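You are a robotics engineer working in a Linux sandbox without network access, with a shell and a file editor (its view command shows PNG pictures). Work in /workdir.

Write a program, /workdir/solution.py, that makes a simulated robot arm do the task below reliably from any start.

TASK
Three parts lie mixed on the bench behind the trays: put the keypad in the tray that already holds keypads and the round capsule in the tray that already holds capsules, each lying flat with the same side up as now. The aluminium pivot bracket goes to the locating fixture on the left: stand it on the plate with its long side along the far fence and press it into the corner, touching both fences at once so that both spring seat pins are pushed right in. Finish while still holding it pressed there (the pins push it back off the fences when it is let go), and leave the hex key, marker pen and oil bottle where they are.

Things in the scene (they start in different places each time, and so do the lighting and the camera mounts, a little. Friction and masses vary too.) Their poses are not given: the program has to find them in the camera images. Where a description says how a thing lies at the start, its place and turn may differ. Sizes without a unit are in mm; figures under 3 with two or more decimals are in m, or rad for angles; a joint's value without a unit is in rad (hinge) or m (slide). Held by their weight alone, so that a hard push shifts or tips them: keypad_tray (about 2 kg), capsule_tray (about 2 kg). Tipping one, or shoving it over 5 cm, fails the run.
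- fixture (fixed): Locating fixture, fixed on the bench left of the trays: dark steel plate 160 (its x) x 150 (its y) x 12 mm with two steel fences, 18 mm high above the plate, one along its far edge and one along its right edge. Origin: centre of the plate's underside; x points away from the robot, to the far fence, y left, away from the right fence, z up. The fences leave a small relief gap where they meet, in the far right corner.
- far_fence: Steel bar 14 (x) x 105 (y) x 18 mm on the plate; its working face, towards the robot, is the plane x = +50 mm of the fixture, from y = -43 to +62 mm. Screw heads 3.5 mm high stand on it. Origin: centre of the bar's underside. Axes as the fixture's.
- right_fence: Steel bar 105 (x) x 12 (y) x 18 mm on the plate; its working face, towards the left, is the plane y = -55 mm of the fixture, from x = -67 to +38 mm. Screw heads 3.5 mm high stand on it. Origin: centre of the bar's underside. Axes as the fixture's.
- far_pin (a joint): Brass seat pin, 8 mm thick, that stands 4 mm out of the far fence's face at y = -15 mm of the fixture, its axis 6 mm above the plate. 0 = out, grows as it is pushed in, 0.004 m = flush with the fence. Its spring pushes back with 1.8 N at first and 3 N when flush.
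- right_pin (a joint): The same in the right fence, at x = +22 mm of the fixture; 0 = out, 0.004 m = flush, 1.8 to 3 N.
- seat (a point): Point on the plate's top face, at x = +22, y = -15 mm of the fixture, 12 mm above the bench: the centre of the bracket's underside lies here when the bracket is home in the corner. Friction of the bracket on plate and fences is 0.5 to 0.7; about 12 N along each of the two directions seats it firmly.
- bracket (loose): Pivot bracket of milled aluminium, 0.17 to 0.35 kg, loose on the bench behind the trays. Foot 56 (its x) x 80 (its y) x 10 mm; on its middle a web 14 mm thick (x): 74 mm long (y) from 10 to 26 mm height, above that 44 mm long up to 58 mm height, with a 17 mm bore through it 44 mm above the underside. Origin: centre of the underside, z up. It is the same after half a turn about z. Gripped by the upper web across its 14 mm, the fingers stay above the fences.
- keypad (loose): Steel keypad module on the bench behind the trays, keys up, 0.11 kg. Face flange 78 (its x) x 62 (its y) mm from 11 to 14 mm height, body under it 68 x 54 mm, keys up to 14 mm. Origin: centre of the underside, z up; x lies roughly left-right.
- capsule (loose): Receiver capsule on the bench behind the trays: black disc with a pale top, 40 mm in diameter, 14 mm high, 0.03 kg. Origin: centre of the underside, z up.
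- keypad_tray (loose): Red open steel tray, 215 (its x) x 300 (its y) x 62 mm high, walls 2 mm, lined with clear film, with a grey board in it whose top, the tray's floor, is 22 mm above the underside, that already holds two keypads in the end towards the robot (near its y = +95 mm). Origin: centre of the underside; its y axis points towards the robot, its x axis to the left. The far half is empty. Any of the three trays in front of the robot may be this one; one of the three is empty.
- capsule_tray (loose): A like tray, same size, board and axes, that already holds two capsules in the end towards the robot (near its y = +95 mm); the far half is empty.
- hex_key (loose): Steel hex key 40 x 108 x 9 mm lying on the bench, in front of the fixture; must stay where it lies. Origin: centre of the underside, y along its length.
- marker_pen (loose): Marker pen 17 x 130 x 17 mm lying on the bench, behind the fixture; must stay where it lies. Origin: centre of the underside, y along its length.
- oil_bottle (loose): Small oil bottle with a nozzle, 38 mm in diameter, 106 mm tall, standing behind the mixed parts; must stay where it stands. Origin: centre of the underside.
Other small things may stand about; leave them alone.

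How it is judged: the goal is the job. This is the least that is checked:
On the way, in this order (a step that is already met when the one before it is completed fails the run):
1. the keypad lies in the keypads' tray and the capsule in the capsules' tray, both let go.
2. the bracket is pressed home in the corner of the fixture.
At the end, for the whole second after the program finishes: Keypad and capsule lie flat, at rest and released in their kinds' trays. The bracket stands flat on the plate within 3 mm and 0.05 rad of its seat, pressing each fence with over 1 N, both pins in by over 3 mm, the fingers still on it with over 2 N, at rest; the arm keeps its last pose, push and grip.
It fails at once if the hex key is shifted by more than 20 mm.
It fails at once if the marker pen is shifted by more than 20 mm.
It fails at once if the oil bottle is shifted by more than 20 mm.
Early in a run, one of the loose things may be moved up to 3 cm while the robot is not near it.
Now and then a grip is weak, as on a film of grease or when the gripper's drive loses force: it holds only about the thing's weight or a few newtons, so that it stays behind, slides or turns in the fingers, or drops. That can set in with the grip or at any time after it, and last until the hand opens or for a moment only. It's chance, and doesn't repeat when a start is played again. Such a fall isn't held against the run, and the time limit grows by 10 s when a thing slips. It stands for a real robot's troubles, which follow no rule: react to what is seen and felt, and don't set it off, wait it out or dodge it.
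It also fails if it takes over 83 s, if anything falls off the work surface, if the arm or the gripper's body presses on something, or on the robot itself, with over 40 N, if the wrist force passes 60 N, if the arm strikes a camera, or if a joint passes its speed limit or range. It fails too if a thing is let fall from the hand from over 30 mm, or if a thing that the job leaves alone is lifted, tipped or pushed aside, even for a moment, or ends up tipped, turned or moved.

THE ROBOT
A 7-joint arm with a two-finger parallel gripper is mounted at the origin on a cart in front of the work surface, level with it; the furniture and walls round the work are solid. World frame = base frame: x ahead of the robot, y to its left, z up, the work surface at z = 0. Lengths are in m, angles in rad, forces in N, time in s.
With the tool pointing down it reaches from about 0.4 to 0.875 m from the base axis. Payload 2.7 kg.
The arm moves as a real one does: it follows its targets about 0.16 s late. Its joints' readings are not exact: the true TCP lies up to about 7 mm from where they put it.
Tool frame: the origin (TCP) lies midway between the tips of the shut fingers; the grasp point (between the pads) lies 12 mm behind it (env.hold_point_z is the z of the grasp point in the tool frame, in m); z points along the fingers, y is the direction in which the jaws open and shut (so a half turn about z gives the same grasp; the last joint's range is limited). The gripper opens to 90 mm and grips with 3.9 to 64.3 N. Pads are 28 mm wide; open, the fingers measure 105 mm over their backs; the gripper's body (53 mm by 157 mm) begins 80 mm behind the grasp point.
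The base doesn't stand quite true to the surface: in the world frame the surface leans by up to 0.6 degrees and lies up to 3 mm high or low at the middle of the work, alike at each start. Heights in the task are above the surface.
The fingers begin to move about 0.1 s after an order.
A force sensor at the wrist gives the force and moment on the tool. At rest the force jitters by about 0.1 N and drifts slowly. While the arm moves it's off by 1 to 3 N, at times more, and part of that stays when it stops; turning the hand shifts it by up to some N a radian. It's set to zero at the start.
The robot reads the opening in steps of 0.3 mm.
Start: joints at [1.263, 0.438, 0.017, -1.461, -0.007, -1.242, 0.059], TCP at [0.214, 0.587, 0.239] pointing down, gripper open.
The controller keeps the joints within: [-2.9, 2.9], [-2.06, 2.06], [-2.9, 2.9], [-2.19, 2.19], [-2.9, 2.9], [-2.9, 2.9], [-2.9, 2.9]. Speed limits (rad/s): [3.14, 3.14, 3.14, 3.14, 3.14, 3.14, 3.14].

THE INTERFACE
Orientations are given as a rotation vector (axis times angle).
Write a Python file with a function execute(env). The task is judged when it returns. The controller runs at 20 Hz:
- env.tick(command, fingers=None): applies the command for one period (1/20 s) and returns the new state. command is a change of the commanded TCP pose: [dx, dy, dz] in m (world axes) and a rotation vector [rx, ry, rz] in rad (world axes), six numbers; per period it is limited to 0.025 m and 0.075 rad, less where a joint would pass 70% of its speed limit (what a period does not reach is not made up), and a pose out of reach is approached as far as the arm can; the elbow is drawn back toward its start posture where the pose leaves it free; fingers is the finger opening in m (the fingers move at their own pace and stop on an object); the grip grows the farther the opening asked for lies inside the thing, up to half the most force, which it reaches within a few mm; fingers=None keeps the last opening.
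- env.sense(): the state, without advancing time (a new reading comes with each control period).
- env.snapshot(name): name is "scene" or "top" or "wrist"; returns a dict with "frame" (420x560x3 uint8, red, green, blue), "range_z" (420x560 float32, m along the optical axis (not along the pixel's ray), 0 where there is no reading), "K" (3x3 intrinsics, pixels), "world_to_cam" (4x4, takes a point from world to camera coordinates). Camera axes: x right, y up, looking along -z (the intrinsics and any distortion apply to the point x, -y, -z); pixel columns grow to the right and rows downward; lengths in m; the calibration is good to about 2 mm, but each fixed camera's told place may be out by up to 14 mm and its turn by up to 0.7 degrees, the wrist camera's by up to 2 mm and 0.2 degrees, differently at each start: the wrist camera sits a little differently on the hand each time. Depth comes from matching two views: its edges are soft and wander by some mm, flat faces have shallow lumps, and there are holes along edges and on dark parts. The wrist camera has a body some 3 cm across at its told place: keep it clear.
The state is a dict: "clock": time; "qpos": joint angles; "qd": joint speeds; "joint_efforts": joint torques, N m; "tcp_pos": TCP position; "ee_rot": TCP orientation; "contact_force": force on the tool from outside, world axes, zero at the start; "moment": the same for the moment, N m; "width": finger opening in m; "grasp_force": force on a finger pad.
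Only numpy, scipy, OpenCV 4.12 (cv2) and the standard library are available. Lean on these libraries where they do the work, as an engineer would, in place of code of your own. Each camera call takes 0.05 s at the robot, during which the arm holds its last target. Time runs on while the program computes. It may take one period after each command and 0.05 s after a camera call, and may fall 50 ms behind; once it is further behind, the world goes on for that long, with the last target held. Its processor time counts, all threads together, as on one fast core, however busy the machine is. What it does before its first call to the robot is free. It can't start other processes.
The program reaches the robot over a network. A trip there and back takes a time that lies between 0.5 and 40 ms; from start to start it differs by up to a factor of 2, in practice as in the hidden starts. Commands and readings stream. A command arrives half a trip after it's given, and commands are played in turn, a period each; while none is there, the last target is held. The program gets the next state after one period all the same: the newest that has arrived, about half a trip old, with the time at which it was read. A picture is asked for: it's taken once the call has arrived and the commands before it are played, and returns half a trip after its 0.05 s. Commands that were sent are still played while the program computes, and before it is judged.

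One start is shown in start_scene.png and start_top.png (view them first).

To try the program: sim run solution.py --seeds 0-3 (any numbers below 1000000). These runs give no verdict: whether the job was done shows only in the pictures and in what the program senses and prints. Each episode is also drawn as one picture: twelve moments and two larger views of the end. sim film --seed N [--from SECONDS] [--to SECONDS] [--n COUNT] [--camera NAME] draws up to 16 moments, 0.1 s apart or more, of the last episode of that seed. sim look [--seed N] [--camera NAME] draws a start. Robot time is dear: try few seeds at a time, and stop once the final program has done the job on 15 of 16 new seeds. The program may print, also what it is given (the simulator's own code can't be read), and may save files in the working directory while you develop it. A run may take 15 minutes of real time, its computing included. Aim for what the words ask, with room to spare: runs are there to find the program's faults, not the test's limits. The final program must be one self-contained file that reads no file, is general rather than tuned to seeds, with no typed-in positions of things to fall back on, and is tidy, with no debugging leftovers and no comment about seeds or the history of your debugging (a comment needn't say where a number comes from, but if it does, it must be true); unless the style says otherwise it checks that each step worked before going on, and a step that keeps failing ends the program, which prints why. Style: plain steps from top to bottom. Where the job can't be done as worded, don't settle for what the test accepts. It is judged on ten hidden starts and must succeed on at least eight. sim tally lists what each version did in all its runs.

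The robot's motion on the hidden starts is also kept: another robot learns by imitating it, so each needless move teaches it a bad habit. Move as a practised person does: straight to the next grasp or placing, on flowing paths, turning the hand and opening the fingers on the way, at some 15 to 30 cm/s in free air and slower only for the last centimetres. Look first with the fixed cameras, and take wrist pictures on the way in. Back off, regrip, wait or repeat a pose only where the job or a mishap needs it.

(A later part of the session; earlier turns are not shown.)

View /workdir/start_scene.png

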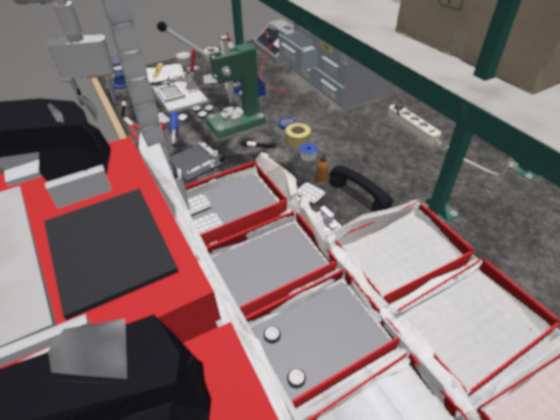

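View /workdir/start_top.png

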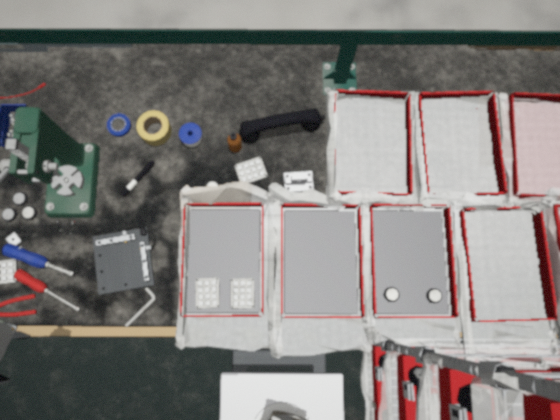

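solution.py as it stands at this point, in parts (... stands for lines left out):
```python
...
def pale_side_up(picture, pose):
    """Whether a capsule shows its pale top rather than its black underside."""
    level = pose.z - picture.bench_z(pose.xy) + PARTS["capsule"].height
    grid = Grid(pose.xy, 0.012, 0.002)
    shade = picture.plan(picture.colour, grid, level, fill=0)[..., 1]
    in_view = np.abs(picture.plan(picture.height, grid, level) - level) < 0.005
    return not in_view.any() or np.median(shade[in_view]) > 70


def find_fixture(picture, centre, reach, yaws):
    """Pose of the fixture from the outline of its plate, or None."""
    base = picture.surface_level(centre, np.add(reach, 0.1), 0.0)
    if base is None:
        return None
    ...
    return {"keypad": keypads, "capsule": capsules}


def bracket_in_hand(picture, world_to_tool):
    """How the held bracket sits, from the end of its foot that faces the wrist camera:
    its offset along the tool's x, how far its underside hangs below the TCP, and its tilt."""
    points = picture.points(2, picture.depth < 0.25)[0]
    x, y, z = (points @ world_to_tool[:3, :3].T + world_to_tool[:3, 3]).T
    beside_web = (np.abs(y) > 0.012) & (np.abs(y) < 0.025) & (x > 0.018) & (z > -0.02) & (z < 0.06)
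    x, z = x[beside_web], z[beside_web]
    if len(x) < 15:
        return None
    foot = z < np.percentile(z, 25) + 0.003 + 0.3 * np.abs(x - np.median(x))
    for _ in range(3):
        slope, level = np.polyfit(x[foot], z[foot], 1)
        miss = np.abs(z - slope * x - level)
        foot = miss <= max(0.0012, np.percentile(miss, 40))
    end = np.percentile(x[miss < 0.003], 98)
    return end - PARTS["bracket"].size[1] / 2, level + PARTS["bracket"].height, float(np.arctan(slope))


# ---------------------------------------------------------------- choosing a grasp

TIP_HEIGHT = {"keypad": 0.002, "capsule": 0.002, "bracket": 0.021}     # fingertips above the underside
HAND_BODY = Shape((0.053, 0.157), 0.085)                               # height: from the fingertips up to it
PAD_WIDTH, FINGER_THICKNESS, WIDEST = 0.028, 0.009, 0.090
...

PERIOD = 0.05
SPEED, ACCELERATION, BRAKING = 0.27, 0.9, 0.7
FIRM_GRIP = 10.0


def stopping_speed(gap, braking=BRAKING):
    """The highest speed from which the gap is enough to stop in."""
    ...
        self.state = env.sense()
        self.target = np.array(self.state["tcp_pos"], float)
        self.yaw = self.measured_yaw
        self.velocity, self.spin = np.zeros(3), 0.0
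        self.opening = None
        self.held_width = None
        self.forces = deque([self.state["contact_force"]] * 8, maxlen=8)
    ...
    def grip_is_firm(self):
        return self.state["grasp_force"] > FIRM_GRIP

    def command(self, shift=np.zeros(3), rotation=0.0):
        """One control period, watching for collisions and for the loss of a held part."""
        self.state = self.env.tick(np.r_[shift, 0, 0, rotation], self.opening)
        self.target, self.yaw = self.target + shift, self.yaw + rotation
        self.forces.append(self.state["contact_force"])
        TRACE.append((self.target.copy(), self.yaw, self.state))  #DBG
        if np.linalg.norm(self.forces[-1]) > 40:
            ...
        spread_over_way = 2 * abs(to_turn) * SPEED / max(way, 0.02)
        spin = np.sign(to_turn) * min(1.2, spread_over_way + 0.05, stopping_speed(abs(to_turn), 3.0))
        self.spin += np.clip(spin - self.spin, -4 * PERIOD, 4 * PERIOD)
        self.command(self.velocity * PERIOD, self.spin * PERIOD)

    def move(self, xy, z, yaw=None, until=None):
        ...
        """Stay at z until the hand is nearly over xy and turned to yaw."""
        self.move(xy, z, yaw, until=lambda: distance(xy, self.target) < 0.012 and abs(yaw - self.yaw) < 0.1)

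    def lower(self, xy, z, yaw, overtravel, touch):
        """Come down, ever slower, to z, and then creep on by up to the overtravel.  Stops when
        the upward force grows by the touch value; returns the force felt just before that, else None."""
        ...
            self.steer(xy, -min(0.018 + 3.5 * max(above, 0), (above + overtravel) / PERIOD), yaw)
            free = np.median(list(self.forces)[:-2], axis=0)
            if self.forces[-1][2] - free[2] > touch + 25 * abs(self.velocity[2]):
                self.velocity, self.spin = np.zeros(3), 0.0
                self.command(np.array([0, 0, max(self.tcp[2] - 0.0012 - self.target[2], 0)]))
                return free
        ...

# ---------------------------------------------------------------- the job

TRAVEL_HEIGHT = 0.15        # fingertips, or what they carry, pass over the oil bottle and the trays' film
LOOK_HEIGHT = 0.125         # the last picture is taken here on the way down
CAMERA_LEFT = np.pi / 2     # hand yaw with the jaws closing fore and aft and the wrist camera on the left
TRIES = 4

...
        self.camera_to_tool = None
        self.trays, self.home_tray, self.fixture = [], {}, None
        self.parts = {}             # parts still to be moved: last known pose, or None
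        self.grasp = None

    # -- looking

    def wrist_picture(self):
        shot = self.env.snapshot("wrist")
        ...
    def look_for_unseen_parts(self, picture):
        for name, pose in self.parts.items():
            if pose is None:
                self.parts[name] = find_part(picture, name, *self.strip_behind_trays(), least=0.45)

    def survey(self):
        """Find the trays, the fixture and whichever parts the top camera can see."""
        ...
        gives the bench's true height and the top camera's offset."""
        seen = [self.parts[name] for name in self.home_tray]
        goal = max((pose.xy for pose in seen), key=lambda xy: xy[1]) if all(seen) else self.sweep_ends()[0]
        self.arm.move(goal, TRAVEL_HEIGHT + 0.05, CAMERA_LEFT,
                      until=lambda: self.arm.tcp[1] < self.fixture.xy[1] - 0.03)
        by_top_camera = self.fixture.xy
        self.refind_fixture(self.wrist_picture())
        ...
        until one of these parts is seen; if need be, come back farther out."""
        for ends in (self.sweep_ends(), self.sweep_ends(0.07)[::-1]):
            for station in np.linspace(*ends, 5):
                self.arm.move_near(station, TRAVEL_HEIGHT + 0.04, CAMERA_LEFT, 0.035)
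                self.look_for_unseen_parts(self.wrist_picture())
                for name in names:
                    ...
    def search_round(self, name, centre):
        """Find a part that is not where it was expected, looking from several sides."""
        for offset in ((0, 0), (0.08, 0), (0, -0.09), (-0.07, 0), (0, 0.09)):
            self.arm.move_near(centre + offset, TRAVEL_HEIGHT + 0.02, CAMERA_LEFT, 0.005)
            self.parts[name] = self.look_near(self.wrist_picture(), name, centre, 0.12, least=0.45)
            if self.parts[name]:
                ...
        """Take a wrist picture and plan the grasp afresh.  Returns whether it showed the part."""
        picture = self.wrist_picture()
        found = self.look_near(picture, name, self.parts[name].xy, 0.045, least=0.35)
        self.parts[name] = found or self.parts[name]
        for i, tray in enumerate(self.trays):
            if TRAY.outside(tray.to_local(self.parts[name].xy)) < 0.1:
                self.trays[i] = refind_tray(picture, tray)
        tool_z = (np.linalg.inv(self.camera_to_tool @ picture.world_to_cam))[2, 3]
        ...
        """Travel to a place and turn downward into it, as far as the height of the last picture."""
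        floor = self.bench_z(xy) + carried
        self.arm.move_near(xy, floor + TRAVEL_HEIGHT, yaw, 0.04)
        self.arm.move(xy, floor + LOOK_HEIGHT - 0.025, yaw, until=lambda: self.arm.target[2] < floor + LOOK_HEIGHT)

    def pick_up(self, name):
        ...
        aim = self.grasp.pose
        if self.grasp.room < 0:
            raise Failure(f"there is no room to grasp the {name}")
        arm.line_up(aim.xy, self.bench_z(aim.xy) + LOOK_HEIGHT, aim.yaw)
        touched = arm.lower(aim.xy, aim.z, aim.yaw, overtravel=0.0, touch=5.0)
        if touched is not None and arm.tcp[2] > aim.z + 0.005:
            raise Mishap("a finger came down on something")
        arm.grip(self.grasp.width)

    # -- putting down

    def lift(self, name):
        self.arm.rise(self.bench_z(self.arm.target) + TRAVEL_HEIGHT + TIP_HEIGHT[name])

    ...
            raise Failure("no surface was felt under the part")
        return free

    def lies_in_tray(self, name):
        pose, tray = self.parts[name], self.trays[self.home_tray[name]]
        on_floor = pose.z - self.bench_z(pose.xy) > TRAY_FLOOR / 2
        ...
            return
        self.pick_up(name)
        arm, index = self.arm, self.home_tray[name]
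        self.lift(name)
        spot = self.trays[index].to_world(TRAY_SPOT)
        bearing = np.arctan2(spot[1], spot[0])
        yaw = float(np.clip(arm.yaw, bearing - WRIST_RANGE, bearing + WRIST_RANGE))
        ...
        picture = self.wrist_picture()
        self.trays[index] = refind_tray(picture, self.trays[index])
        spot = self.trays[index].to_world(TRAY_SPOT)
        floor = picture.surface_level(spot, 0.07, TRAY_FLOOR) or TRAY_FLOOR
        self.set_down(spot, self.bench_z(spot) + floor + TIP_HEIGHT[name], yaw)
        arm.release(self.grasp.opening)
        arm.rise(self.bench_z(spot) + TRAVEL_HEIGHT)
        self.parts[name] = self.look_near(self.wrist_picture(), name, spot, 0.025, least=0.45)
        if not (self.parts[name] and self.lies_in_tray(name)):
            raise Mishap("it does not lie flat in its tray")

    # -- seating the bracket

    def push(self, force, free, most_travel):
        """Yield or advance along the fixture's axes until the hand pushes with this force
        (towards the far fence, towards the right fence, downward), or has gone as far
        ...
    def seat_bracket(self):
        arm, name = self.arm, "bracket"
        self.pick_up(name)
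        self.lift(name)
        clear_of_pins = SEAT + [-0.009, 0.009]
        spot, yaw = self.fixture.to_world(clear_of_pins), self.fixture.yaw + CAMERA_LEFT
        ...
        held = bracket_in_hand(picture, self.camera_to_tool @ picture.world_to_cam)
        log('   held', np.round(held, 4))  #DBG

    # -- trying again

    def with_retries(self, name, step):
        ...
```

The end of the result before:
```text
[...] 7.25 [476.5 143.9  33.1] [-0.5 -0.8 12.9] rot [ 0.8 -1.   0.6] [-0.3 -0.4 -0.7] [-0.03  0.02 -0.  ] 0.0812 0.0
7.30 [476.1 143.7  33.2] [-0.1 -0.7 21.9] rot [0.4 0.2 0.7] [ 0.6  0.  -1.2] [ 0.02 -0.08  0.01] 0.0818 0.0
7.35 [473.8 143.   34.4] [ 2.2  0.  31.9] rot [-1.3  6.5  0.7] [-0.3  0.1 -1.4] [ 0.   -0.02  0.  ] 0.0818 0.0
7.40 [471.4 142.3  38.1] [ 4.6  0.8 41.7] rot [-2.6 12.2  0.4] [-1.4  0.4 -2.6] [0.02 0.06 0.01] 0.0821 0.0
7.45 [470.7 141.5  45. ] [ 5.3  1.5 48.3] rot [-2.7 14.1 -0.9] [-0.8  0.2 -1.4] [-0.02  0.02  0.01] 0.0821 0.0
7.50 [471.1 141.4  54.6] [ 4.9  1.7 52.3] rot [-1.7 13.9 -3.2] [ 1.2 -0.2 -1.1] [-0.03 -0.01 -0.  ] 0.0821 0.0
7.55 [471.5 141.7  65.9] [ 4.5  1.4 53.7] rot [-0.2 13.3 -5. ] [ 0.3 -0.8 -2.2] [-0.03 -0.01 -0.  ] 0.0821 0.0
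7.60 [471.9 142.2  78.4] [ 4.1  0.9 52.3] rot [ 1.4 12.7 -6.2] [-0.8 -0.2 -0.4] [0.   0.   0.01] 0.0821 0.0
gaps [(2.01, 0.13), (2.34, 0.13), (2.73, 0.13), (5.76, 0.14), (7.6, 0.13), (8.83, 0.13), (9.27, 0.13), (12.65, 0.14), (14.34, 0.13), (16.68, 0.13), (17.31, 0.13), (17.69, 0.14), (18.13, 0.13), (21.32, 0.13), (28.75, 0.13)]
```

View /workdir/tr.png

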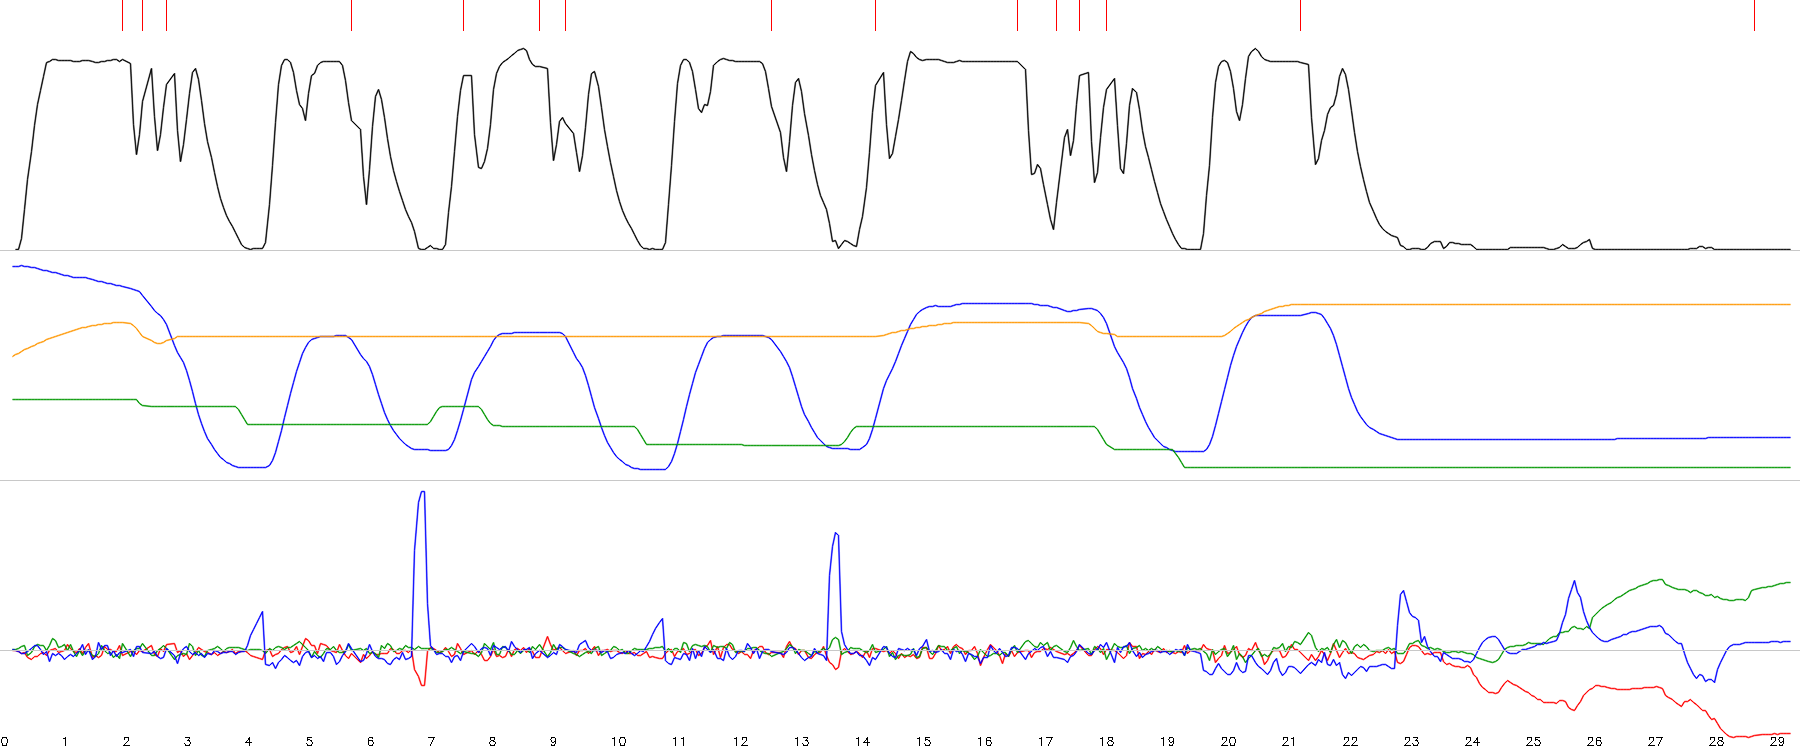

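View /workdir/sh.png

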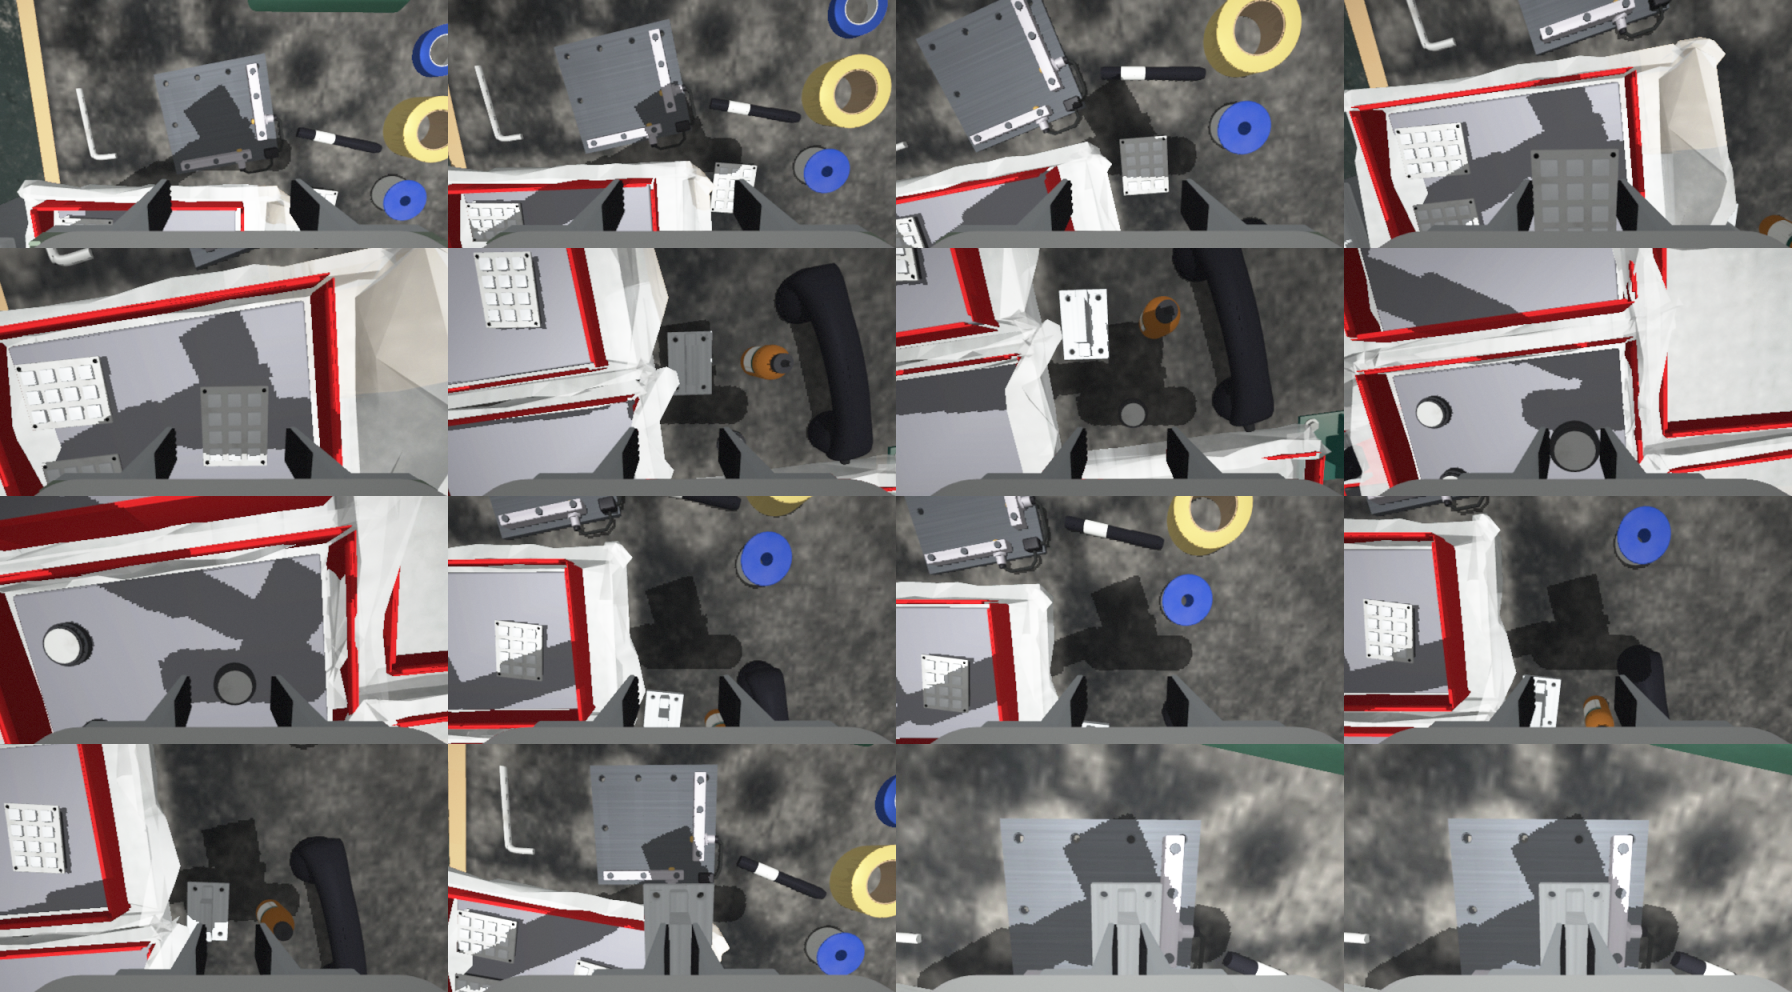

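```bash
cd /workdir; cat > ed.py <<'E'
def edit(pairs, f='solution.py'):
    s=open(f).read()
    for p in pairs:
        if len(p)==2:
            a,b=p; assert s.count(a)==1,(s.count(a),a); s=s.replace(a,b)
        else:
            a,z,b=p; assert s.count(a)==1,(s.count(a),a); i=s.index(a); j=s.index(z,i); s=s[:i]+b+s[j:]
    open(f,'w').write(s)
E
python3 - <<'E'
from ed import edit
edit([
('''    grid = Grid(pose.xy, 0.012, 0.002)
''','''

def find_fixture''','''    grid = Grid(pose.xy, 0.020, 0.001)
    shade = picture.plan(picture.colour, grid, level, fill=0)[..., 1]
    radius = np.linalg.norm(grid.xy() - pose.xy, axis=-1)
    in_view = np.abs(picture.plan(picture.height, grid, level) - level) < 0.005
    middle, whole = shade[in_view & (radius < 0.012)], shade[in_view & (radius < 0.020)]
    return middle.size < 50 or np.median(middle) > min(70, 1.5 * np.percentile(whole, 5))
'''),
('def bracket_in_hand','\n\n# ------','''def bracket_in_hand(picture, world_to_tool):
    """How the held bracket sits, from the end of its foot that faces the wrist camera: its offset
    along the tool's x, how far its underside hangs below the TCP, and its tilt.  None if not seen."""
    points = picture.points(1, picture.depth < 0.24)[0]
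    x, y, z = (points @ world_to_tool[:3, :3].T + world_to_tool[:3, 3]).T
    beside_web = (np.abs(y) > 0.011) & (np.abs(y) < 0.025) & (x > 0.016) & (x < 0.065) & (z > -0.02)
    x, z = x[beside_web], z[beside_web]
    foot = inner = x < 0.036
    if inner.sum() < 100:
        return None
    for _ in range(4):
        slope, level = np.polyfit(x[foot] - 0.026, z[foot], 1)
        miss = np.abs(z - slope * (x - 0.026) - level)
        foot = inner & (miss <= np.percentile(miss[inner], 70))
    end = np.percentile(x[miss <= max(0.0025, miss[foot].max())], 98)
    return np.array([end - PARTS["bracket"].size[1] / 2, level + PARTS["bracket"].height, np.arctan(slope)])
'''),
('{"keypad": 0.002, "capsule": 0.002,','{"keypad": 0.001, "capsule": 0.001,'),
('''FIRM_GRIP = 10.0
''','''FIRM_GRIP = 10.0
STIFFNESS = np.array([6000.0, 1000.0, 6000.0])      # of the arm: along its reach, across it, and upright
'''),
('''        self.velocity, self.spin = np.zeros(3), 0.0
        self.opening = None''','''        self.tilt = np.zeros(2)
        self.velocity, self.spin = np.zeros(3), 0.0
        self.opening = None'''),
('rotation=0.0):','''rotation=np.zeros(3)):'''),
('''np.r_[shift, 0, 0, rotation], self.opening)
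        self.target, self.yaw = self.target + shift, self.yaw + rotation
''','''np.r_[shift, rotation], self.opening)
        self.target, self.tilt, self.yaw = self.target + shift, self.tilt + rotation[:2], self.yaw + rotation[2]
'''),
('self.command(self.velocity * PERIOD, self.spin * PERIOD)','self.command(self.velocity * PERIOD, np.array([0, 0, self.spin * PERIOD]))'),
('    def lower(self','    def halt','''    def lower(self, xy, z, yaw, creep, overtravel, touch):
        """Come down, ever slower, to z, and creep on by up to the overtravel.  Stops when the upward
        force grows by the touch value, and then returns the force felt just before that."""
        while self.target[2] > z - overtravel + 0.0002:
            above = self.target[2] - z
            self.steer(xy, -min(creep + 4 * max(above, 0), (above + overtravel) / PERIOD), yaw)
            free = np.median(list(self.forces)[:-2], axis=0)
            if self.forces[-1][2] - free[2] > touch + 25 * abs(self.velocity[2]):
                self.velocity, self.spin = np.zeros(3), 0.0
                self.command(np.array([0, 0, max(self.tcp[2] - 0.0005 - self.target[2], 0)]))
                return free
        self.velocity[2] = 0.0
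        return None

    def press(self, lacking_force, slide, yaw):
        """One period of making up a lacking push, plus a sliding motion.  The arm gives and
        twists under load, so the hand is steered back upright and to the yaw as well."""
        along_reach = Rotation.from_rotvec([0, 0, np.arctan2(self.tcp[1], self.tcp[0])])
        give = along_reach.apply(along_reach.inv().apply(lacking_force) / STIFFNESS)
        twist = Rotation.from_euler("xz", [np.pi, yaw]) * Rotation.from_rotvec(self.state["ee_rot"]).inv()
        self.command((capped(2.8 * give, 0.03) + slide) * PERIOD, 3.0 * twist.as_rotvec() * PERIOD)

    def relax(self):
        """Take the load off a pressing hand, leaving it where it is."""
        shift, rotation = self.tcp - self.target, np.r_[-self.tilt, self.measured_yaw - self.yaw]
        for _ in range(8):
            self.command(shift / 8, rotation / 8)

'''),
('TRAVEL_HEIGHT = 0.15 ','TRAVEL_HEIGHT = 0.16 '),
('''LOOK_HEIGHT = 0.125         # the last picture is taken here on the way down
''','''LOOK_HEIGHT = 0.14          # the last picture is taken here on the way down
HOVER_HEIGHT = 0.115        # the hand goes no lower until it is lined up
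'''),
('''        self.grasp = None

''','''        self.grasp = None
        self.hang = 0.0             # how far the held part's underside is below the TCP

'''),
('''*self.strip_behind_trays(), least=0.45)''','''*self.strip_behind_trays(),
                                             least=0.35 if name == "bracket" else 0.45)'''),
('''self.arm.move(goal, TRAVEL_HEIGHT + 0.05, CAMERA_LEFT,
                      until=lambda''','''self.arm.move(goal, TRAVEL_HEIGHT + 0.03, until=lambda'''),
('TRAVEL_HEIGHT + 0.04, CAMERA_LEFT, 0.035','TRAVEL_HEIGHT + 0.03, None, 0.035'),
('TRAVEL_HEIGHT + 0.02, CAMERA_LEFT, 0.005','TRAVEL_HEIGHT + 0.01, None, 0.005'),
('''        self.parts[name] = found or self.parts[name]
''','''        self.parts[name] = found or self.parts[name]
        self.look_for_unseen_parts(picture)
'''),
('floor + LOOK_HEIGHT - 0.025, yaw','floor + HOVER_HEIGHT, yaw'),
('''self.bench_z(aim.xy) + LOOK_HEIGHT, aim.yaw)
        touched = arm.lower(aim.xy, aim.z, aim.yaw, overtravel''','''self.bench_z(aim.xy) + HOVER_HEIGHT, aim.yaw)
        touched = arm.lower(aim.xy, aim.z, aim.yaw, creep=0.025, overtravel'''),
('''        arm.grip(self.grasp.width)
''','''        arm.grip(self.grasp.width)
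        self.hang = arm.tcp[2] - self.parts[name].z
'''),
('''    def lift(self, name):''','    def lies_in_tray','''    def lift(self):
        self.arm.rise(self.bench_z(self.arm.target) + TRAVEL_HEIGHT + self.hang)

    def set_down(self, xy, surface_z, yaw):
        """Lower the held part until it is felt to stand; returns the force felt in free air."""
        z = surface_z + self.hang
        free = self.arm.lower(xy, z + 0.001, yaw, creep=0.01, overtravel=0.025, touch=2.5)
        log('   set down', ((self.arm.tcp[2] - z) * 1e3).round(1), free, self.arm.forces[-1].round(1))  #DBG
        if free is None:
            raise Failure("no surface was felt under the part")
        return free

'''),
('''        self.lift(name)
        spot = self.trays''','''        self.lift()
        spot = self.trays'''),
('''        floor = picture.surface_level(spot, 0.07, TRAY_FLOOR) or TRAY_FLOOR
''','        if not (self.parts[name] and','''        log('   floor', picture.surface_level(spot, 0.07, TRAY_FLOOR))  #DBG
        self.set_down(spot, self.bench_z(spot) + TRAY_FLOOR, yaw)
        arm.release(self.grasp.opening)
        self.parts[name] = self.look_near(self.wrist_picture(), name, spot, 0.02, least=0.4)
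'''),
('''            raise Mishap("it does not lie flat in its tray")
''','''            raise Mishap("it does not lie flat in its tray")
        arm.rise(self.bench_z(spot) + TRAVEL_HEIGHT)
'''),
('    def push(self','    # -- trying again','''    def bracket_sit(self, picture):
        sit = bracket_in_hand(picture, self.camera_to_tool @ picture.world_to_cam)
        log('   sit', sit if sit is None else sit.round(4), round(self.hang, 4))  #DBG
        return sit

    def press_home(self, free, seat):
        """Slide the standing bracket to the far fence, along that to the right fence, and press on
        both.  Forces and gaps are taken towards the far fence, towards the right fence, and downward;
        seat is where the TCP is expected to end."""
        arm, yaw = self.arm, self.fixture.yaw + CAMERA_LEFT
        axes = np.diag([1.0, -1.0, -1.0]) @ Rotation.from_rotvec([0, 0, -self.fixture.yaw]).as_matrix()
        seat = np.r_[seat, arm.tcp[2]]

        def push(force, slide=(0.0, 0.0)):
            felt, gap = axes @ (free - arm.forces[-1]), axes @ (seat - arm.tcp)
            log('    push', force, felt.round(1), (gap * 1e3).round(1), arm.state['moment'].round(2), ((Rotation.from_rotvec(arm.state['ee_rot']) * Rotation.from_euler('xz', [np.pi, yaw]).inv()).as_rotvec() * 1e3).round(1), round(arm.state['grasp_force'], 1), round(arm.state['width'], 4))  #DBG
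            if not arm.grip_is_firm:
                raise Mishap("the grip went weak")
            if gap.min() < -0.006:
                raise Mishap("it slides in the fingers")
            down = 4.0 + min(8000 * max(gap[2], 0), 10)      # harder if the fences hold the bracket up
            arm.press(axes.T @ (np.r_[force, down] - felt), axes.T @ np.r_[slide, 0], yaw)
            return felt[:2]

        def push_until(force, reached, periods):
            streak = 0
            for _ in range(80):
                streak = streak + 1 if reached(push(force)) else 0
                if streak == periods:
                    return
            raise Mishap("the push does not build up")

        for _ in range(6):
            push((6.0, 3.0), slide=(0.02, 0.012))
        push_until((10.0, 4.0), lambda felt: felt[0] > 8, 1)
        push_until((8.0, 15.0), lambda felt: felt[1] > 12.5, 1)
        push_until((13.0, 13.0), lambda felt: np.abs(felt - 13).max() < 1.5, 4)
        if (axes @ (seat - arm.tcp))[:2].max() > 0.006:
            raise Mishap("it has jammed short of the corner")

    def seat_bracket(self):
        arm = self.arm
        self.pick_up("bracket")
        as_gripped = self.bracket_sit(self.wrist_picture())
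        self.lift()
        clear_of_pins = SEAT + [-0.010, 0.010]
        spot, yaw = self.fixture.to_world(clear_of_pins), self.fixture.yaw + CAMERA_LEFT
        arm.move_near(spot, self.bench_z(spot) + TRAVEL_HEIGHT + self.hang, yaw, 0.05)
        picture = self.wrist_picture()
        self.refind_fixture(picture)
        offset, hang, tilt = self.bracket_sit(picture)
        spot, yaw = self.fixture.to_world(clear_of_pins - [0, offset]), self.fixture.yaw + CAMERA_LEFT
        self.come_over(spot, yaw, self.hang)
        free = self.set_down(spot, self.fixture.z + PLATE.height, yaw)
        self.press_home(free, self.fixture.to_world(SEAT - [0, offset]))
        self.bracket_sit(self.wrist_picture())

'''),
])
E
rm runs/*; sim run solution.py --seeds 3-4; cat runs/0.txt;  grep -v push runs/1.txt; python3 tr.py 0
```

```text
seed 3: ran (27.48 s, 0.28 s of it while the program computed)
  peaks (forces smoothed over 0.04 s; joint_speed as a share of its limit): {'wrist_N': 18.71, 'joint_speed': 0.24}
  printed:
    Done: keypad and capsule are in their trays, the bracket is held pressed home.
    run file 0
seed 4: ran (29.41 s, 0.12 s of it while the program computed)
  peaks (forces smoothed over 0.04 s; joint_speed as a share of its limit): {'wrist_N': 24.66, 'joint_speed': 0.31}
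  printed:
    Done: keypad and capsule are in their trays, the bracket is held pressed home.
    run file 1
seed 3 drawn, picture: /workdir/pics/film_41_3.png
seed 4 drawn, picture: /workdir/pics/film_41_4.png
2 run
  0.00    fixture score 0.67
  0.00    find keypad support 0.0 score 0.66 [0.675 0.219]
  0.00      -> [0.6705 0.2151] -0.231 0.0144
  0.00    find capsule support 0.0 score 0.89 [ 0.711 -0.099]
  0.00      -> [ 0.7088 -0.0991] 0.0 0.0135
  0.00    find bracket support 0.0 score 0.42 [0.663 0.024]
  0.00      -> [0.6643 0.0251] -0.096 0.0138
  0.00 trays [array([0.408, 0.138]), array([ 0.45 , -0.108]), array([ 0.444, -0.348])] {'keypad': 0, 'capsule': 2}
  2.16   picture [0.532 0.327 0.208]
  2.16    fixture score 0.86
  2.16      -> [0.529  0.3762] 0.1976 0.185 0.0106 2796
  2.16 pick keypad
  2.49   picture [0.589 0.282 0.2  ]
  2.49    find keypad support 0.0 score 0.71 [0.679 0.231]
  2.49      -> [0.6786 0.2272] -0.112 0.0102
  2.49    grasp Grasp(pose=Pose(xy=array([0.67856885, 0.22719234]), yaw=np.float64(1.4586030146039812), z=0.01118533575890103), width=0.062, opening=0.082, room=np.float64(0.0490911023689374))
  2.88   picture [0.65  0.243 0.179]
  2.88    find keypad support 0.0 score 0.97 [0.682 0.227]
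  2.88      -> [0.6803 0.2282] -0.147 0.0103
  2.88    grasp Grasp(pose=Pose(xy=array([0.68034494, 0.22821837]), yaw=np.float64(1.4242462099090956), z=0.011294141901122434), width=0.062, opening=0.082, room=np.float64(0.04732344730924545))
  4.21    grip 0.0614 32.0 [0.681  0.2287 0.0129] [-1.   0.1  2.4]
  5.86   picture [0.501 0.163 0.169]
  5.86    tray score 0.58 [0.422 0.143] [ 8. -8.]
  5.86    floor 0.018777331337332726
  7.45    set down -1.0 [-0.13518135 -0.19250694 -1.46891351] [-3.6  1.  13.8]
  7.70   picture [0.477 0.143 0.033]
  7.70    find keypad support 0.022 score 0.59 [0.477 0.146]
  7.70      -> [0.478  0.1413] -0.125 0.0278
  8.28 pick capsule
  9.43   picture [ 0.636 -0.013  0.172]
  9.43    find capsule support 0.0 score 0.32 [ 0.709 -0.08 ]
  9.43    grasp Grasp(pose=Pose(xy=array([ 0.71471047, -0.08584847]), yaw=np.float64(1.4242462099090956), z=0.010104151940049325), width=0.04, opening=0.06, room=np.float64(0.06342577943905969))
  9.82   picture [ 0.692 -0.065  0.17 ]
  9.82    find capsule support 0.0 score 0.99 [ 0.715 -0.086]
  9.82      -> [ 0.7115 -0.0863] -0.0 0.0087
  9.82    grasp Grasp(pose=Pose(xy=array([ 0.7115021 , -0.08632938]), yaw=np.float64(1.4242462099090956), z=0.009710196326126894), width=0.04, opening=0.06, room=np.float64(0.06421204457776028))
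 11.15    grip 0.039 32.2 [ 0.7121 -0.0861  0.0112] [-0.8  0.1  2.7]
 13.15   picture [ 0.528 -0.306  0.167]
 13.15    tray score 0.69 [ 0.442 -0.351] [ -8. -16.]
 13.15    floor 0.019018948078155518
 14.69    set down -0.7 [-0.22458617  0.02369545 -0.91682285] [-1.3  1.7  7.3]
 14.94   picture [ 0.497 -0.35   0.031]
 14.94    find capsule support 0.022 score 0.70 [ 0.497 -0.348]
 14.94      -> [ 0.4977 -0.3496] 0.0 0.0262
 15.53 pick bracket
 17.02   picture [ 0.626 -0.061  0.174]
 17.02    find bracket support 0.0 score 0.77 [0.67  0.032]
 17.02      -> [0.6679 0.0289] -0.128 0.0085
 17.02    tray score 0.39 [0.414 0.143] [-8.  0.]
 17.02    tray score 0.51 [ 0.448 -0.103] [-8. -8.]
 17.02    grasp Grasp(pose=Pose(xy=array([0.66793503, 0.02888495]), yaw=np.float64(1.4427653355182546), z=0.02948996173679367), width=0.014, opening=0.034, room=np.float64(0.005882330166399219))
 17.41   picture [ 0.654 -0.     0.171]
 17.41    find bracket support 0.0 score 0.80 [0.671 0.032]
 17.41      -> [0.6689 0.0311] -0.124 0.0089
 17.41    tray score 0.34 [ 0.448 -0.099] [0. 4.]
 17.41    grasp Grasp(pose=Pose(xy=array([0.66892831, 0.03113259]), yaw=np.float64(1.4466810033560495), z=0.0299419082316275), width=0.014, opening=0.034, room=np.float64(0.0051933947285124765))
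 18.73    grip 0.014 32.1 [0.6698 0.031  0.0316] [ 0.2  0.9 -0.3]
 18.73   picture [0.67  0.031 0.032]
 18.73    sit [-0.0001  0.0255  0.0218] 0.0227
 20.72   picture [0.574 0.28  0.195]
 20.72    fixture score 0.80
 20.72      -> [0.5284 0.3756] 0.1912 0.1819 0.0102 1937
 20.72    sit [-0.0002  0.0256  0.0268] 0.0227
 22.45    set down 0.4 [-0.69351062  0.28883872 -3.7478475 ] [-2.4 -0.   5.6]
 22.45     push (6.0, 3.0) [1.8 0.  9.3] [ 9.4 10.3  0. ] [-0.01  0.16  0.  ] [-0.1 -1.2  0.6] 32.1 0.014
 22.50     push (6.0, 3.0) [ 1.6 -0.  10.9] [ 9.3 10.3 -0. ] [-0.03  0.16  0.  ] [ 0.2 -1.7  0.6] 32.1 0.014
 22.55     push (6.0, 3.0) [0.1 0.4 8.8] [ 9.3 10.3 -0. ] [ 0.13 -0.11 -0.01] [ 0.3 -1.9  0.6] 32.1 0.014
 22.60     push (6.0, 3.0) [-0.2  1.1  8.3] [ 9.3 10.2 -0. ] [ 0.26 -0.18  0.02] [ 0.5 -1.7  1.2] 32.1 0.014
 22.65     push (6.0, 3.0) [-0.   1.1  9. ] [ 9.3 10.  -0. ] [ 0.24 -0.13  0.02] [ 0.8 -1.4  1.8] 32.1 0.014
 22.70     push (6.0, 3.0) [2.1 0.3 9.6] [ 9.2  9.7 -0. ] [-0.05  0.21  0.  ] [ 1.1 -1.2  2.8] 32.1 0.014
 22.75     push (10.0, 4.0) [0.6 0.3 8.2] [8.5 9.5 0. ] [-0.04  0.12  0.  ] [ 1.1 -1.1  4. ] 32.1 0.014
 22.80     push (10.0, 4.0) [1.5 0.5 7.3] [7.9 9.3 0. ] [0.04 0.15 0.01] [ 0.6 -0.3  5.3] 32.1 0.014
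 22.85     push (10.0, 4.0) [0.6 0.7 5.7] [6.8 8.7 0.1] [0.07 0.11 0.01] [0.3 0.7 5.6] 32.1 0.014
 22.90     push (10.0, 4.0) [0.6 1.2 5.5] [5.4 7.7 0.1] [0.12 0.15 0.01] [0.1 1.2 4.9] 32.1 0.014
 22.95     push (10.0, 4.0) [2.7 1.7 7.5] [4.7 6.6 0.1] [0.41 0.66 0.  ] [-0.2  2.8  3.4] 32.1 0.014
 23.00     push (10.0, 4.0) [2.7 2.6 5.3] [4.  6.  0.2] [ 0.45  0.74 -0.01] [0.4 3.8 2. ] 32.1 0.014
 23.05     push (10.0, 4.0) [3.  3.3 5. ] [3.3 5.3 0.2] [ 0.52  0.8  -0.01] [0.6 4.1 1.3] 32.1 0.014
 23.10     push (10.0, 4.0) [3.6 4.  4. ] [2.6 4.2 0.2] [ 0.59  0.86 -0.01] [0.5 4.1 0.2] 32.1 0.014
 23.15     push (10.0, 4.0) [3.1 3.7 3.4] [1.9 3.1 0.2] [ 0.67  0.92 -0.  ] [ 0.3  3.9 -1. ] 32.1 0.014
 23.20     push (10.0, 4.0) [4.5 6.1 4.5] [1.5 2.6 0.2] [1.04 1.22 0.02] [ 0.8  4.  -2.2] 32.1 0.014
 23.25     push (10.0, 4.0) [6.2 6.5 6.1] [1.5 2.6 0.3] [0.99 1.62 0.04] [ 1.4  4.4 -2.4] 32.1 0.014
 23.30     push (10.0, 4.0) [6.5 7.2 6.4] [1.5 2.6 0.3] [1.14 1.77 0.06] [ 1.8  4.7 -2.5] 32.1 0.014
 23.35     push (10.0, 4.0) [7.4 7.9 7.3] [1.5 2.6 0.3] [1.28 1.98 0.08] [ 2.3  4.9 -2.6] 32.1 0.014
 23.40     push (10.0, 4.0) [8.2 8.8 7.8] [1.4 2.6 0.3] [1.43 2.17 0.1 ] [ 2.7  5.2 -2.9] 32.1 0.014
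 23.45     push (8.0, 15.0) [ 8.9 10.1  8. ] [1.4 2.6 0.3] [1.62 2.35 0.15] [ 3.1  5.4 -3.3] 32.1 0.014
 23.50     push (8.0, 15.0) [ 9.3 10.8  8.2] [1.4 2.5 0.3] [1.82 2.51 0.21] [ 3.5  5.6 -3.7] 32.1 0.014
 23.55     push (8.0, 15.0) [ 8.4 10.7  7.2] [1.4 2.5 0.3] [1.83 2.33 0.2 ] [ 3.2  5.4 -3.7] 32.1 0.014
 23.60     push (8.0, 15.0) [ 7.7 11.2  6.3] [1.4 2.5 0.3] [2.02 2.2  0.19] [ 2.7  5.  -3.6] 32.1 0.014
 23.65     push (8.0, 15.0) [ 6.8 12.1  5.4] [1.5 2.5 0.3] [2.28 2.08 0.16] [ 2.3  4.6 -3.4] 32.1 0.014
 23.70     push (8.0, 15.0) [ 6.4 13.1  4.4] [1.5 2.5 0.4] [2.58 2.   0.1 ] [ 1.9  4.3 -2.7] 32.1 0.014
 23.75     push (13.0, 13.0) [ 5.8 13.4  4.2] [1.5 2.5 0.4] [2.69 1.93 0.07] [ 1.8  4.1 -2.5] 32.1 0.014
 23.80     push (13.0, 13.0) [ 6.9 13.9  4.3] [1.5 2.5 0.4] [2.72 2.16 0.05] [ 1.9  3.8 -2.2] 32.1 0.014
 23.85     push (13.0, 13.0) [ 7.6 14.1  3.9] [1.5 2.5 0.4] [2.76 2.32 0.02] [ 2.   3.6 -1.8] 32.1 0.014
 23.90     push (13.0, 13.0) [ 7.8 14.3  3.6] [1.4 2.5 0.4] [2.82 2.42 0.02] [ 1.9  3.3 -1.3] 32.1 0.014
 23.95     push (13.0, 13.0) [ 8.3 14.5  3.1] [1.4 2.5 0.4] [2.85 2.53 0.01] [ 1.9  3.  -0.9] 32.1 0.014
 24.00     push (13.0, 13.0) [ 8.9 15.   6.5] [1.4 2.5 0.3] [2.92 2.65 0.03] [ 1.7  2.8 -0.3] 32.1 0.014
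 24.05     push (13.0, 13.0) [ 9.  15.   7.5] [1.4 2.5 0.3] [2.9  2.69 0.  ] [1.4 2.5 0.2] 32.1 0.014
 24.10     push (13.0, 13.0) [ 9.4 15.1  8.1] [1.4 2.5 0.3] [ 2.9   2.73 -0.01] [1.1 2.1 0.6] 32.1 0.014
 24.15     push (13.0, 13.0) [ 9.7 15.2  8.5] [1.4 2.5 0.2] [ 2.9   2.76 -0.02] [0.8 1.8 0.8] 32.1 0.014
 24.20     push (13.0, 13.0) [ 9.6 15.2  8.9] [1.4 2.5 0.2] [ 2.9   2.76 -0.03] [0.5 1.5 1. ] 32.1 0.014
 24.25     push (13.0, 13.0) [ 9.6 15.3  9. ] [1.4 2.5 0.2] [ 2.9   2.74 -0.04] [0.2 1.1 1. ] 32.1 0.014
 24.30     push (13.0, 13.0) [10.5 14.7  8.3] [1.4 2.5 0.2] [ 2.77  2.89 -0.03] [-0.1  0.9  1. ] 32.1 0.014
 24.35     push (13.0, 13.0) [10.8 14.6  8.9] [1.4 2.5 0.2] [ 2.71  2.99 -0.01] [-0.4  0.7  0.9] 32.1 0.014
 24.40     push (13.0, 13.0) [11.2 14.3  8.7] [1.4 2.6 0.2] [ 2.65  3.01 -0.  ] [-0.7  0.6  0.9] 32.1 0.014
 24.45     push (13.0, 13.0) [11.2 14.   8.6] [1.4 2.6 0.2] [2.62 3.02 0.02] [-0.9  0.4  0.7] 32.1 0.014
 24.50     push (13.0, 13.0) [11.2 13.9  8.5] [1.4 2.6 0.2] [2.58 3.04 0.03] [-1.1  0.3  0.6] 32.1 0.014
 24.55     push (13.0, 13.0) [11.3 13.8  8.2] [1.4 2.6 0.2] [2.57 3.05 0.05] [-1.2  0.2  0.4] 32.1 0.014
 24.60     push (13.0, 13.0) [11.1 13.6  8. ] [1.4 2.6 0.2] [2.56 3.03 0.05] [-1.3  0.2  0.4] 32.1 0.014
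 24.65     push (13.0, 13.0) [11.  13.6  7.6] [1.4 2.6 0.2] [2.54 3.02 0.07] [-1.3  0.1  0.3] 32.1 0.014
 24.70     push (13.0, 13.0) [11.  13.6  7.4] [1.4 2.6 0.2] [2.54 3.01 0.07] [-1.3  0.2  0.2] 32.1 0.014
 24.75     push (13.0, 13.0) [11.1 13.6  7.1] [1.4 2.6 0.2] [2.54 3.01 0.08] [-1.2  0.2  0.2] 32.1 0.014
 24.80     push (13.0, 13.0) [11.1 13.6  6.9] [1.4 2.6 0.2] [2.53 3.01 0.09] [-1.1  0.3  0.1] 32.1 0.014
 24.85     push (13.0, 13.0) [11.2 13.7  6.8] [1.4 2.6 0.2] [2.52 3.02 0.1 ] [-0.9  0.3  0.1] 32.1 0.014
 24.90     push (13.0, 13.0) [11.2 13.7  6.7] [1.4 2.6 0.2] [2.51 3.03 0.1 ] [-0.8  0.4  0.1] 32.1 0.014
 24.95     push (13.0, 13.0) [11.2 13.7  6.7] [1.4 2.6 0.2] [2.5  3.04 0.09] [-0.6  0.5  0.1] 32.1 0.014
 25.00     push (13.0, 13.0) [11.4 13.8  6.6] [1.4 2.6 0.2] [2.48 3.04 0.1 ] [-0.5  0.6  0.1] 32.1 0.014
 25.05     push (13.0, 13.0) [11.4 13.9  6.6] [1.4 2.6 0.2] [2.48 3.05 0.11] [-0.4  0.6  0.1] 32.1 0.014
 25.10     push (13.0, 13.0) [11.4 13.9  6.5] [1.4 2.6 0.2] [2.48 3.08 0.1 ] [-0.3  0.7  0. ] 32.1 0.014
 25.15     push (13.0, 13.0) [11.4 13.9  6.5] [1.4 2.6 0.2] [2.47 3.07 0.1 ] [-0.3  0.7  0. ] 32.1 0.014
 25.20     push (13.0, 13.0) [11.5 13.8  6.3] [1.4 2.6 0.2] [2.45 3.08 0.1 ] [-0.2  0.7  0. ] 32.1 0.014
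 25.25     push (13.0, 13.0) [11.4 13.8  6.3] [1.4 2.6 0.2] [2.45 3.09 0.11] [-0.2  0.7  0. ] 32.1 0.014
 25.30     push (13.0, 13.0) [11.6 13.8  6.2] [1.4 2.6 0.2] [2.44 3.08 0.11] [-0.3  0.7  0. ] 32.1 0.014
 25.35     push (13.0, 13.0) [11.5 13.6  6.1] [1.4 2.6 0.2] [2.43 3.09 0.11] [-0.3  0.6 -0. ] 32.1 0.014
 25.40     push (13.0, 13.0) [11.6 13.6  6.1] [1.4 2.6 0.2] [2.43 3.09 0.11] [-0.3  0.6 -0. ] 32.1 0.014
 25.45     push (13.0, 13.0) [11.6 13.6  6.1] [1.4 2.6 0.2] [2.42 3.1  0.11] [-0.3  0.6 -0. ] 32.1 0.014
 25.50   picture [0.551 0.367 0.045]
 25.50    sit [0.     0.0255 0.016 ] 0.0227
  0.00    fixture score 0.77
  0.00    find keypad support 0.0 score 0.75 [0.678 0.192]
  0.00      -> [0.6776 0.1948] -0.018 -0.0074
  0.00    find capsule support 0.0 score 0.77 [0.675 0.081]
  0.00      -> [0.6732 0.0813] 0.0 -0.0087
  0.00    find bracket support 0.0 score 0.66 [ 0.666 -0.024]
  0.00      -> [ 0.6667 -0.0221] 0.419 -0.0092
  0.00 trays [array([0.444, 0.15 ]), array([ 0.438, -0.09 ]), array([ 0.432, -0.336])] {'keypad': 0, 'capsule': 2}
  1.77   picture [0.466 0.37  0.214]
  1.77    fixture score 0.81
  1.77      -> [0.5289 0.4013] 0.2158 0.2079 0.0085 4033
  1.77 pick keypad
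  2.49   picture [0.603 0.259 0.19 ]
  2.49    find keypad support 0.0 score 0.62 [0.691 0.194]
  2.49      -> [0.6936 0.1908] 0.012 0.0079
  2.49    tray score 0.41 [0.475 0.149] [20.  0.]
  2.49    grasp Grasp(pose=Pose(xy=array([0.69360426, 0.19082229]), yaw=np.float64(1.5831216307555307), z=0.00891251579000199), width=0.062, opening=0.082, room=np.float64(0.018769292675493834))
  2.92   picture [0.664 0.213 0.175]
  2.92    find keypad support 0.0 score 1.00 [0.691 0.191]
  2.92      -> [0.693  0.1905] 0.001 0.0078
  2.92    tray score 0.40 [0.455 0.145] [-20.  -4.]
  2.92    grasp Grasp(pose=Pose(xy=array([0.69299019, 0.19048472]), yaw=np.float64(1.5720355871465568), z=0.008845102540812964), width=0.062, opening=0.082, room=np.float64(0.02248431328646382))
  4.25    grip 0.0614 32.1 [0.6936 0.191  0.0104] [ 0.6 -0.8  2.4]
  5.75   picture [0.544 0.154 0.166]
  5.75    tray score 0.67 [0.463 0.145] [8. 0.]
  5.75    floor 0.018800361081957817
  7.28    set down -0.8 [ 1.47640576 -0.77534322 -1.09688912] [-0.4  0.5 10.5]
  7.53   picture [0.518 0.144 0.031]
  7.53    find keypad support 0.022 score 0.60 [0.515 0.148]
  7.53      -> [0.519  0.1443] -0.002 0.0256
  8.11 pick capsule
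  8.71   picture [0.589 0.118 0.17 ]
  8.71    find capsule support 0.0 score 0.61 [0.69  0.077]
  8.71      -> [0.6859 0.0745] 0.0 0.0069
  8.71    tray score 0.71 [0.451 0.141] [-12.  -4.]
  8.71    grasp Grasp(pose=Pose(xy=array([0.68587468, 0.07452581]), yaw=np.float64(1.5720355871465568), z=0.007939178731907942), width=0.04, opening=0.06, room=np.float64(0.03548762765726242))
  9.09   picture [0.659 0.088 0.168]
  9.09    find capsule support 0.0 score 0.99 [0.689 0.075]
  9.09      -> [0.6898 0.074 ] -0.0 0.007
  9.09    tray score 0.62 [0.451 0.149] [0. 8.]
  9.09    grasp Grasp(pose=Pose(xy=array([0.68979118, 0.07398576]), yaw=np.float64(1.5720355871465568), z=0.008038564453996708), width=0.04, opening=0.06, room=np.float64(0.034942728752551604))
 10.42    grip 0.039 32.2 [0.6904 0.0744 0.0096] [ 0.1 -0.5  2.5]
 12.92   picture [ 0.508 -0.306  0.166]
 12.92    tray score 0.77 [ 0.439 -0.349] [ -4. -12.]
 12.92    floor 0.018981700763106346
 14.45    set down -0.6 [ 1.19769266 -0.51382563 -0.14134702] [-0.7  1.8  9.4]
 14.70   picture [ 0.494 -0.348  0.029]
 14.70    find capsule support 0.022 score 0.66 [ 0.497 -0.346]
 14.70      -> [ 0.4949 -0.3468] -0.0 0.0238
 15.28 pick bracket
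 16.57   picture [ 0.625 -0.115  0.173]
 16.57    find bracket support 0.0 score 0.80 [ 0.677 -0.032]
 16.57      -> [ 0.68   -0.0314] 0.233 0.006
 16.57    tray score 0.72 [ 0.445 -0.087] [-4.  4.]
 16.57    grasp Grasp(pose=Pose(xy=array([ 0.680006  , -0.03139684]), yaw=np.float64(1.803914206934241), z=0.026984437856277695), width=0.014, opening=0.034, room=np.float64(0.05677940969803765))
 16.91   picture [ 0.66  -0.058  0.169]
 16.91    find bracket support 0.0 score 0.80 [ 0.68  -0.028]
 16.91      -> [ 0.6812 -0.0318] 0.23 0.0064
 16.91    tray score 0.52 [ 0.449 -0.103] [  4. -16.]
 16.91    grasp Grasp(pose=Pose(xy=array([ 0.68118733, -0.03184445]), yaw=np.float64(1.8006799755743597), z=0.027409449560345245), width=0.014, opening=0.034, room=np.float64(0.053999517285542996))
 18.13    grip 0.014 32.1 [ 0.6819 -0.0313  0.0291] [ 2.1 -0.9  0.9]
 18.13   picture [ 0.682 -0.031  0.029]
 18.13    sit [0.0005 0.0257 0.0398] 0.0227
 20.47   picture [0.569 0.31  0.195]
 20.47    fixture score 0.78
 20.47      -> [0.5293 0.4005] 0.2114 0.2076 0.0082 3421
 20.47    sit [0.0001 0.0257 0.0253] 0.0227
 22.19    set down 0.4 [ 1.48881358 -0.76711988 -2.34817395] [ 0.5 -1.8  5.4]
 27.44   picture [0.552 0.392 0.043]
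 27.44    sit [0.0005 0.0256 0.021 ] 0.0227
gaps [(2.16, 0.13), (2.49, 0.13), (2.88, 0.13), (5.86, 0.14), (7.7, 0.13), (9.43, 0.13), (9.82, 0.13), (13.15, 0.14), (14.94, 0.13), (17.02, 0.18), (17.41, 0.22), (18.73, 0.14), (20.72, 0.13), (25.5, 0.13)]
```

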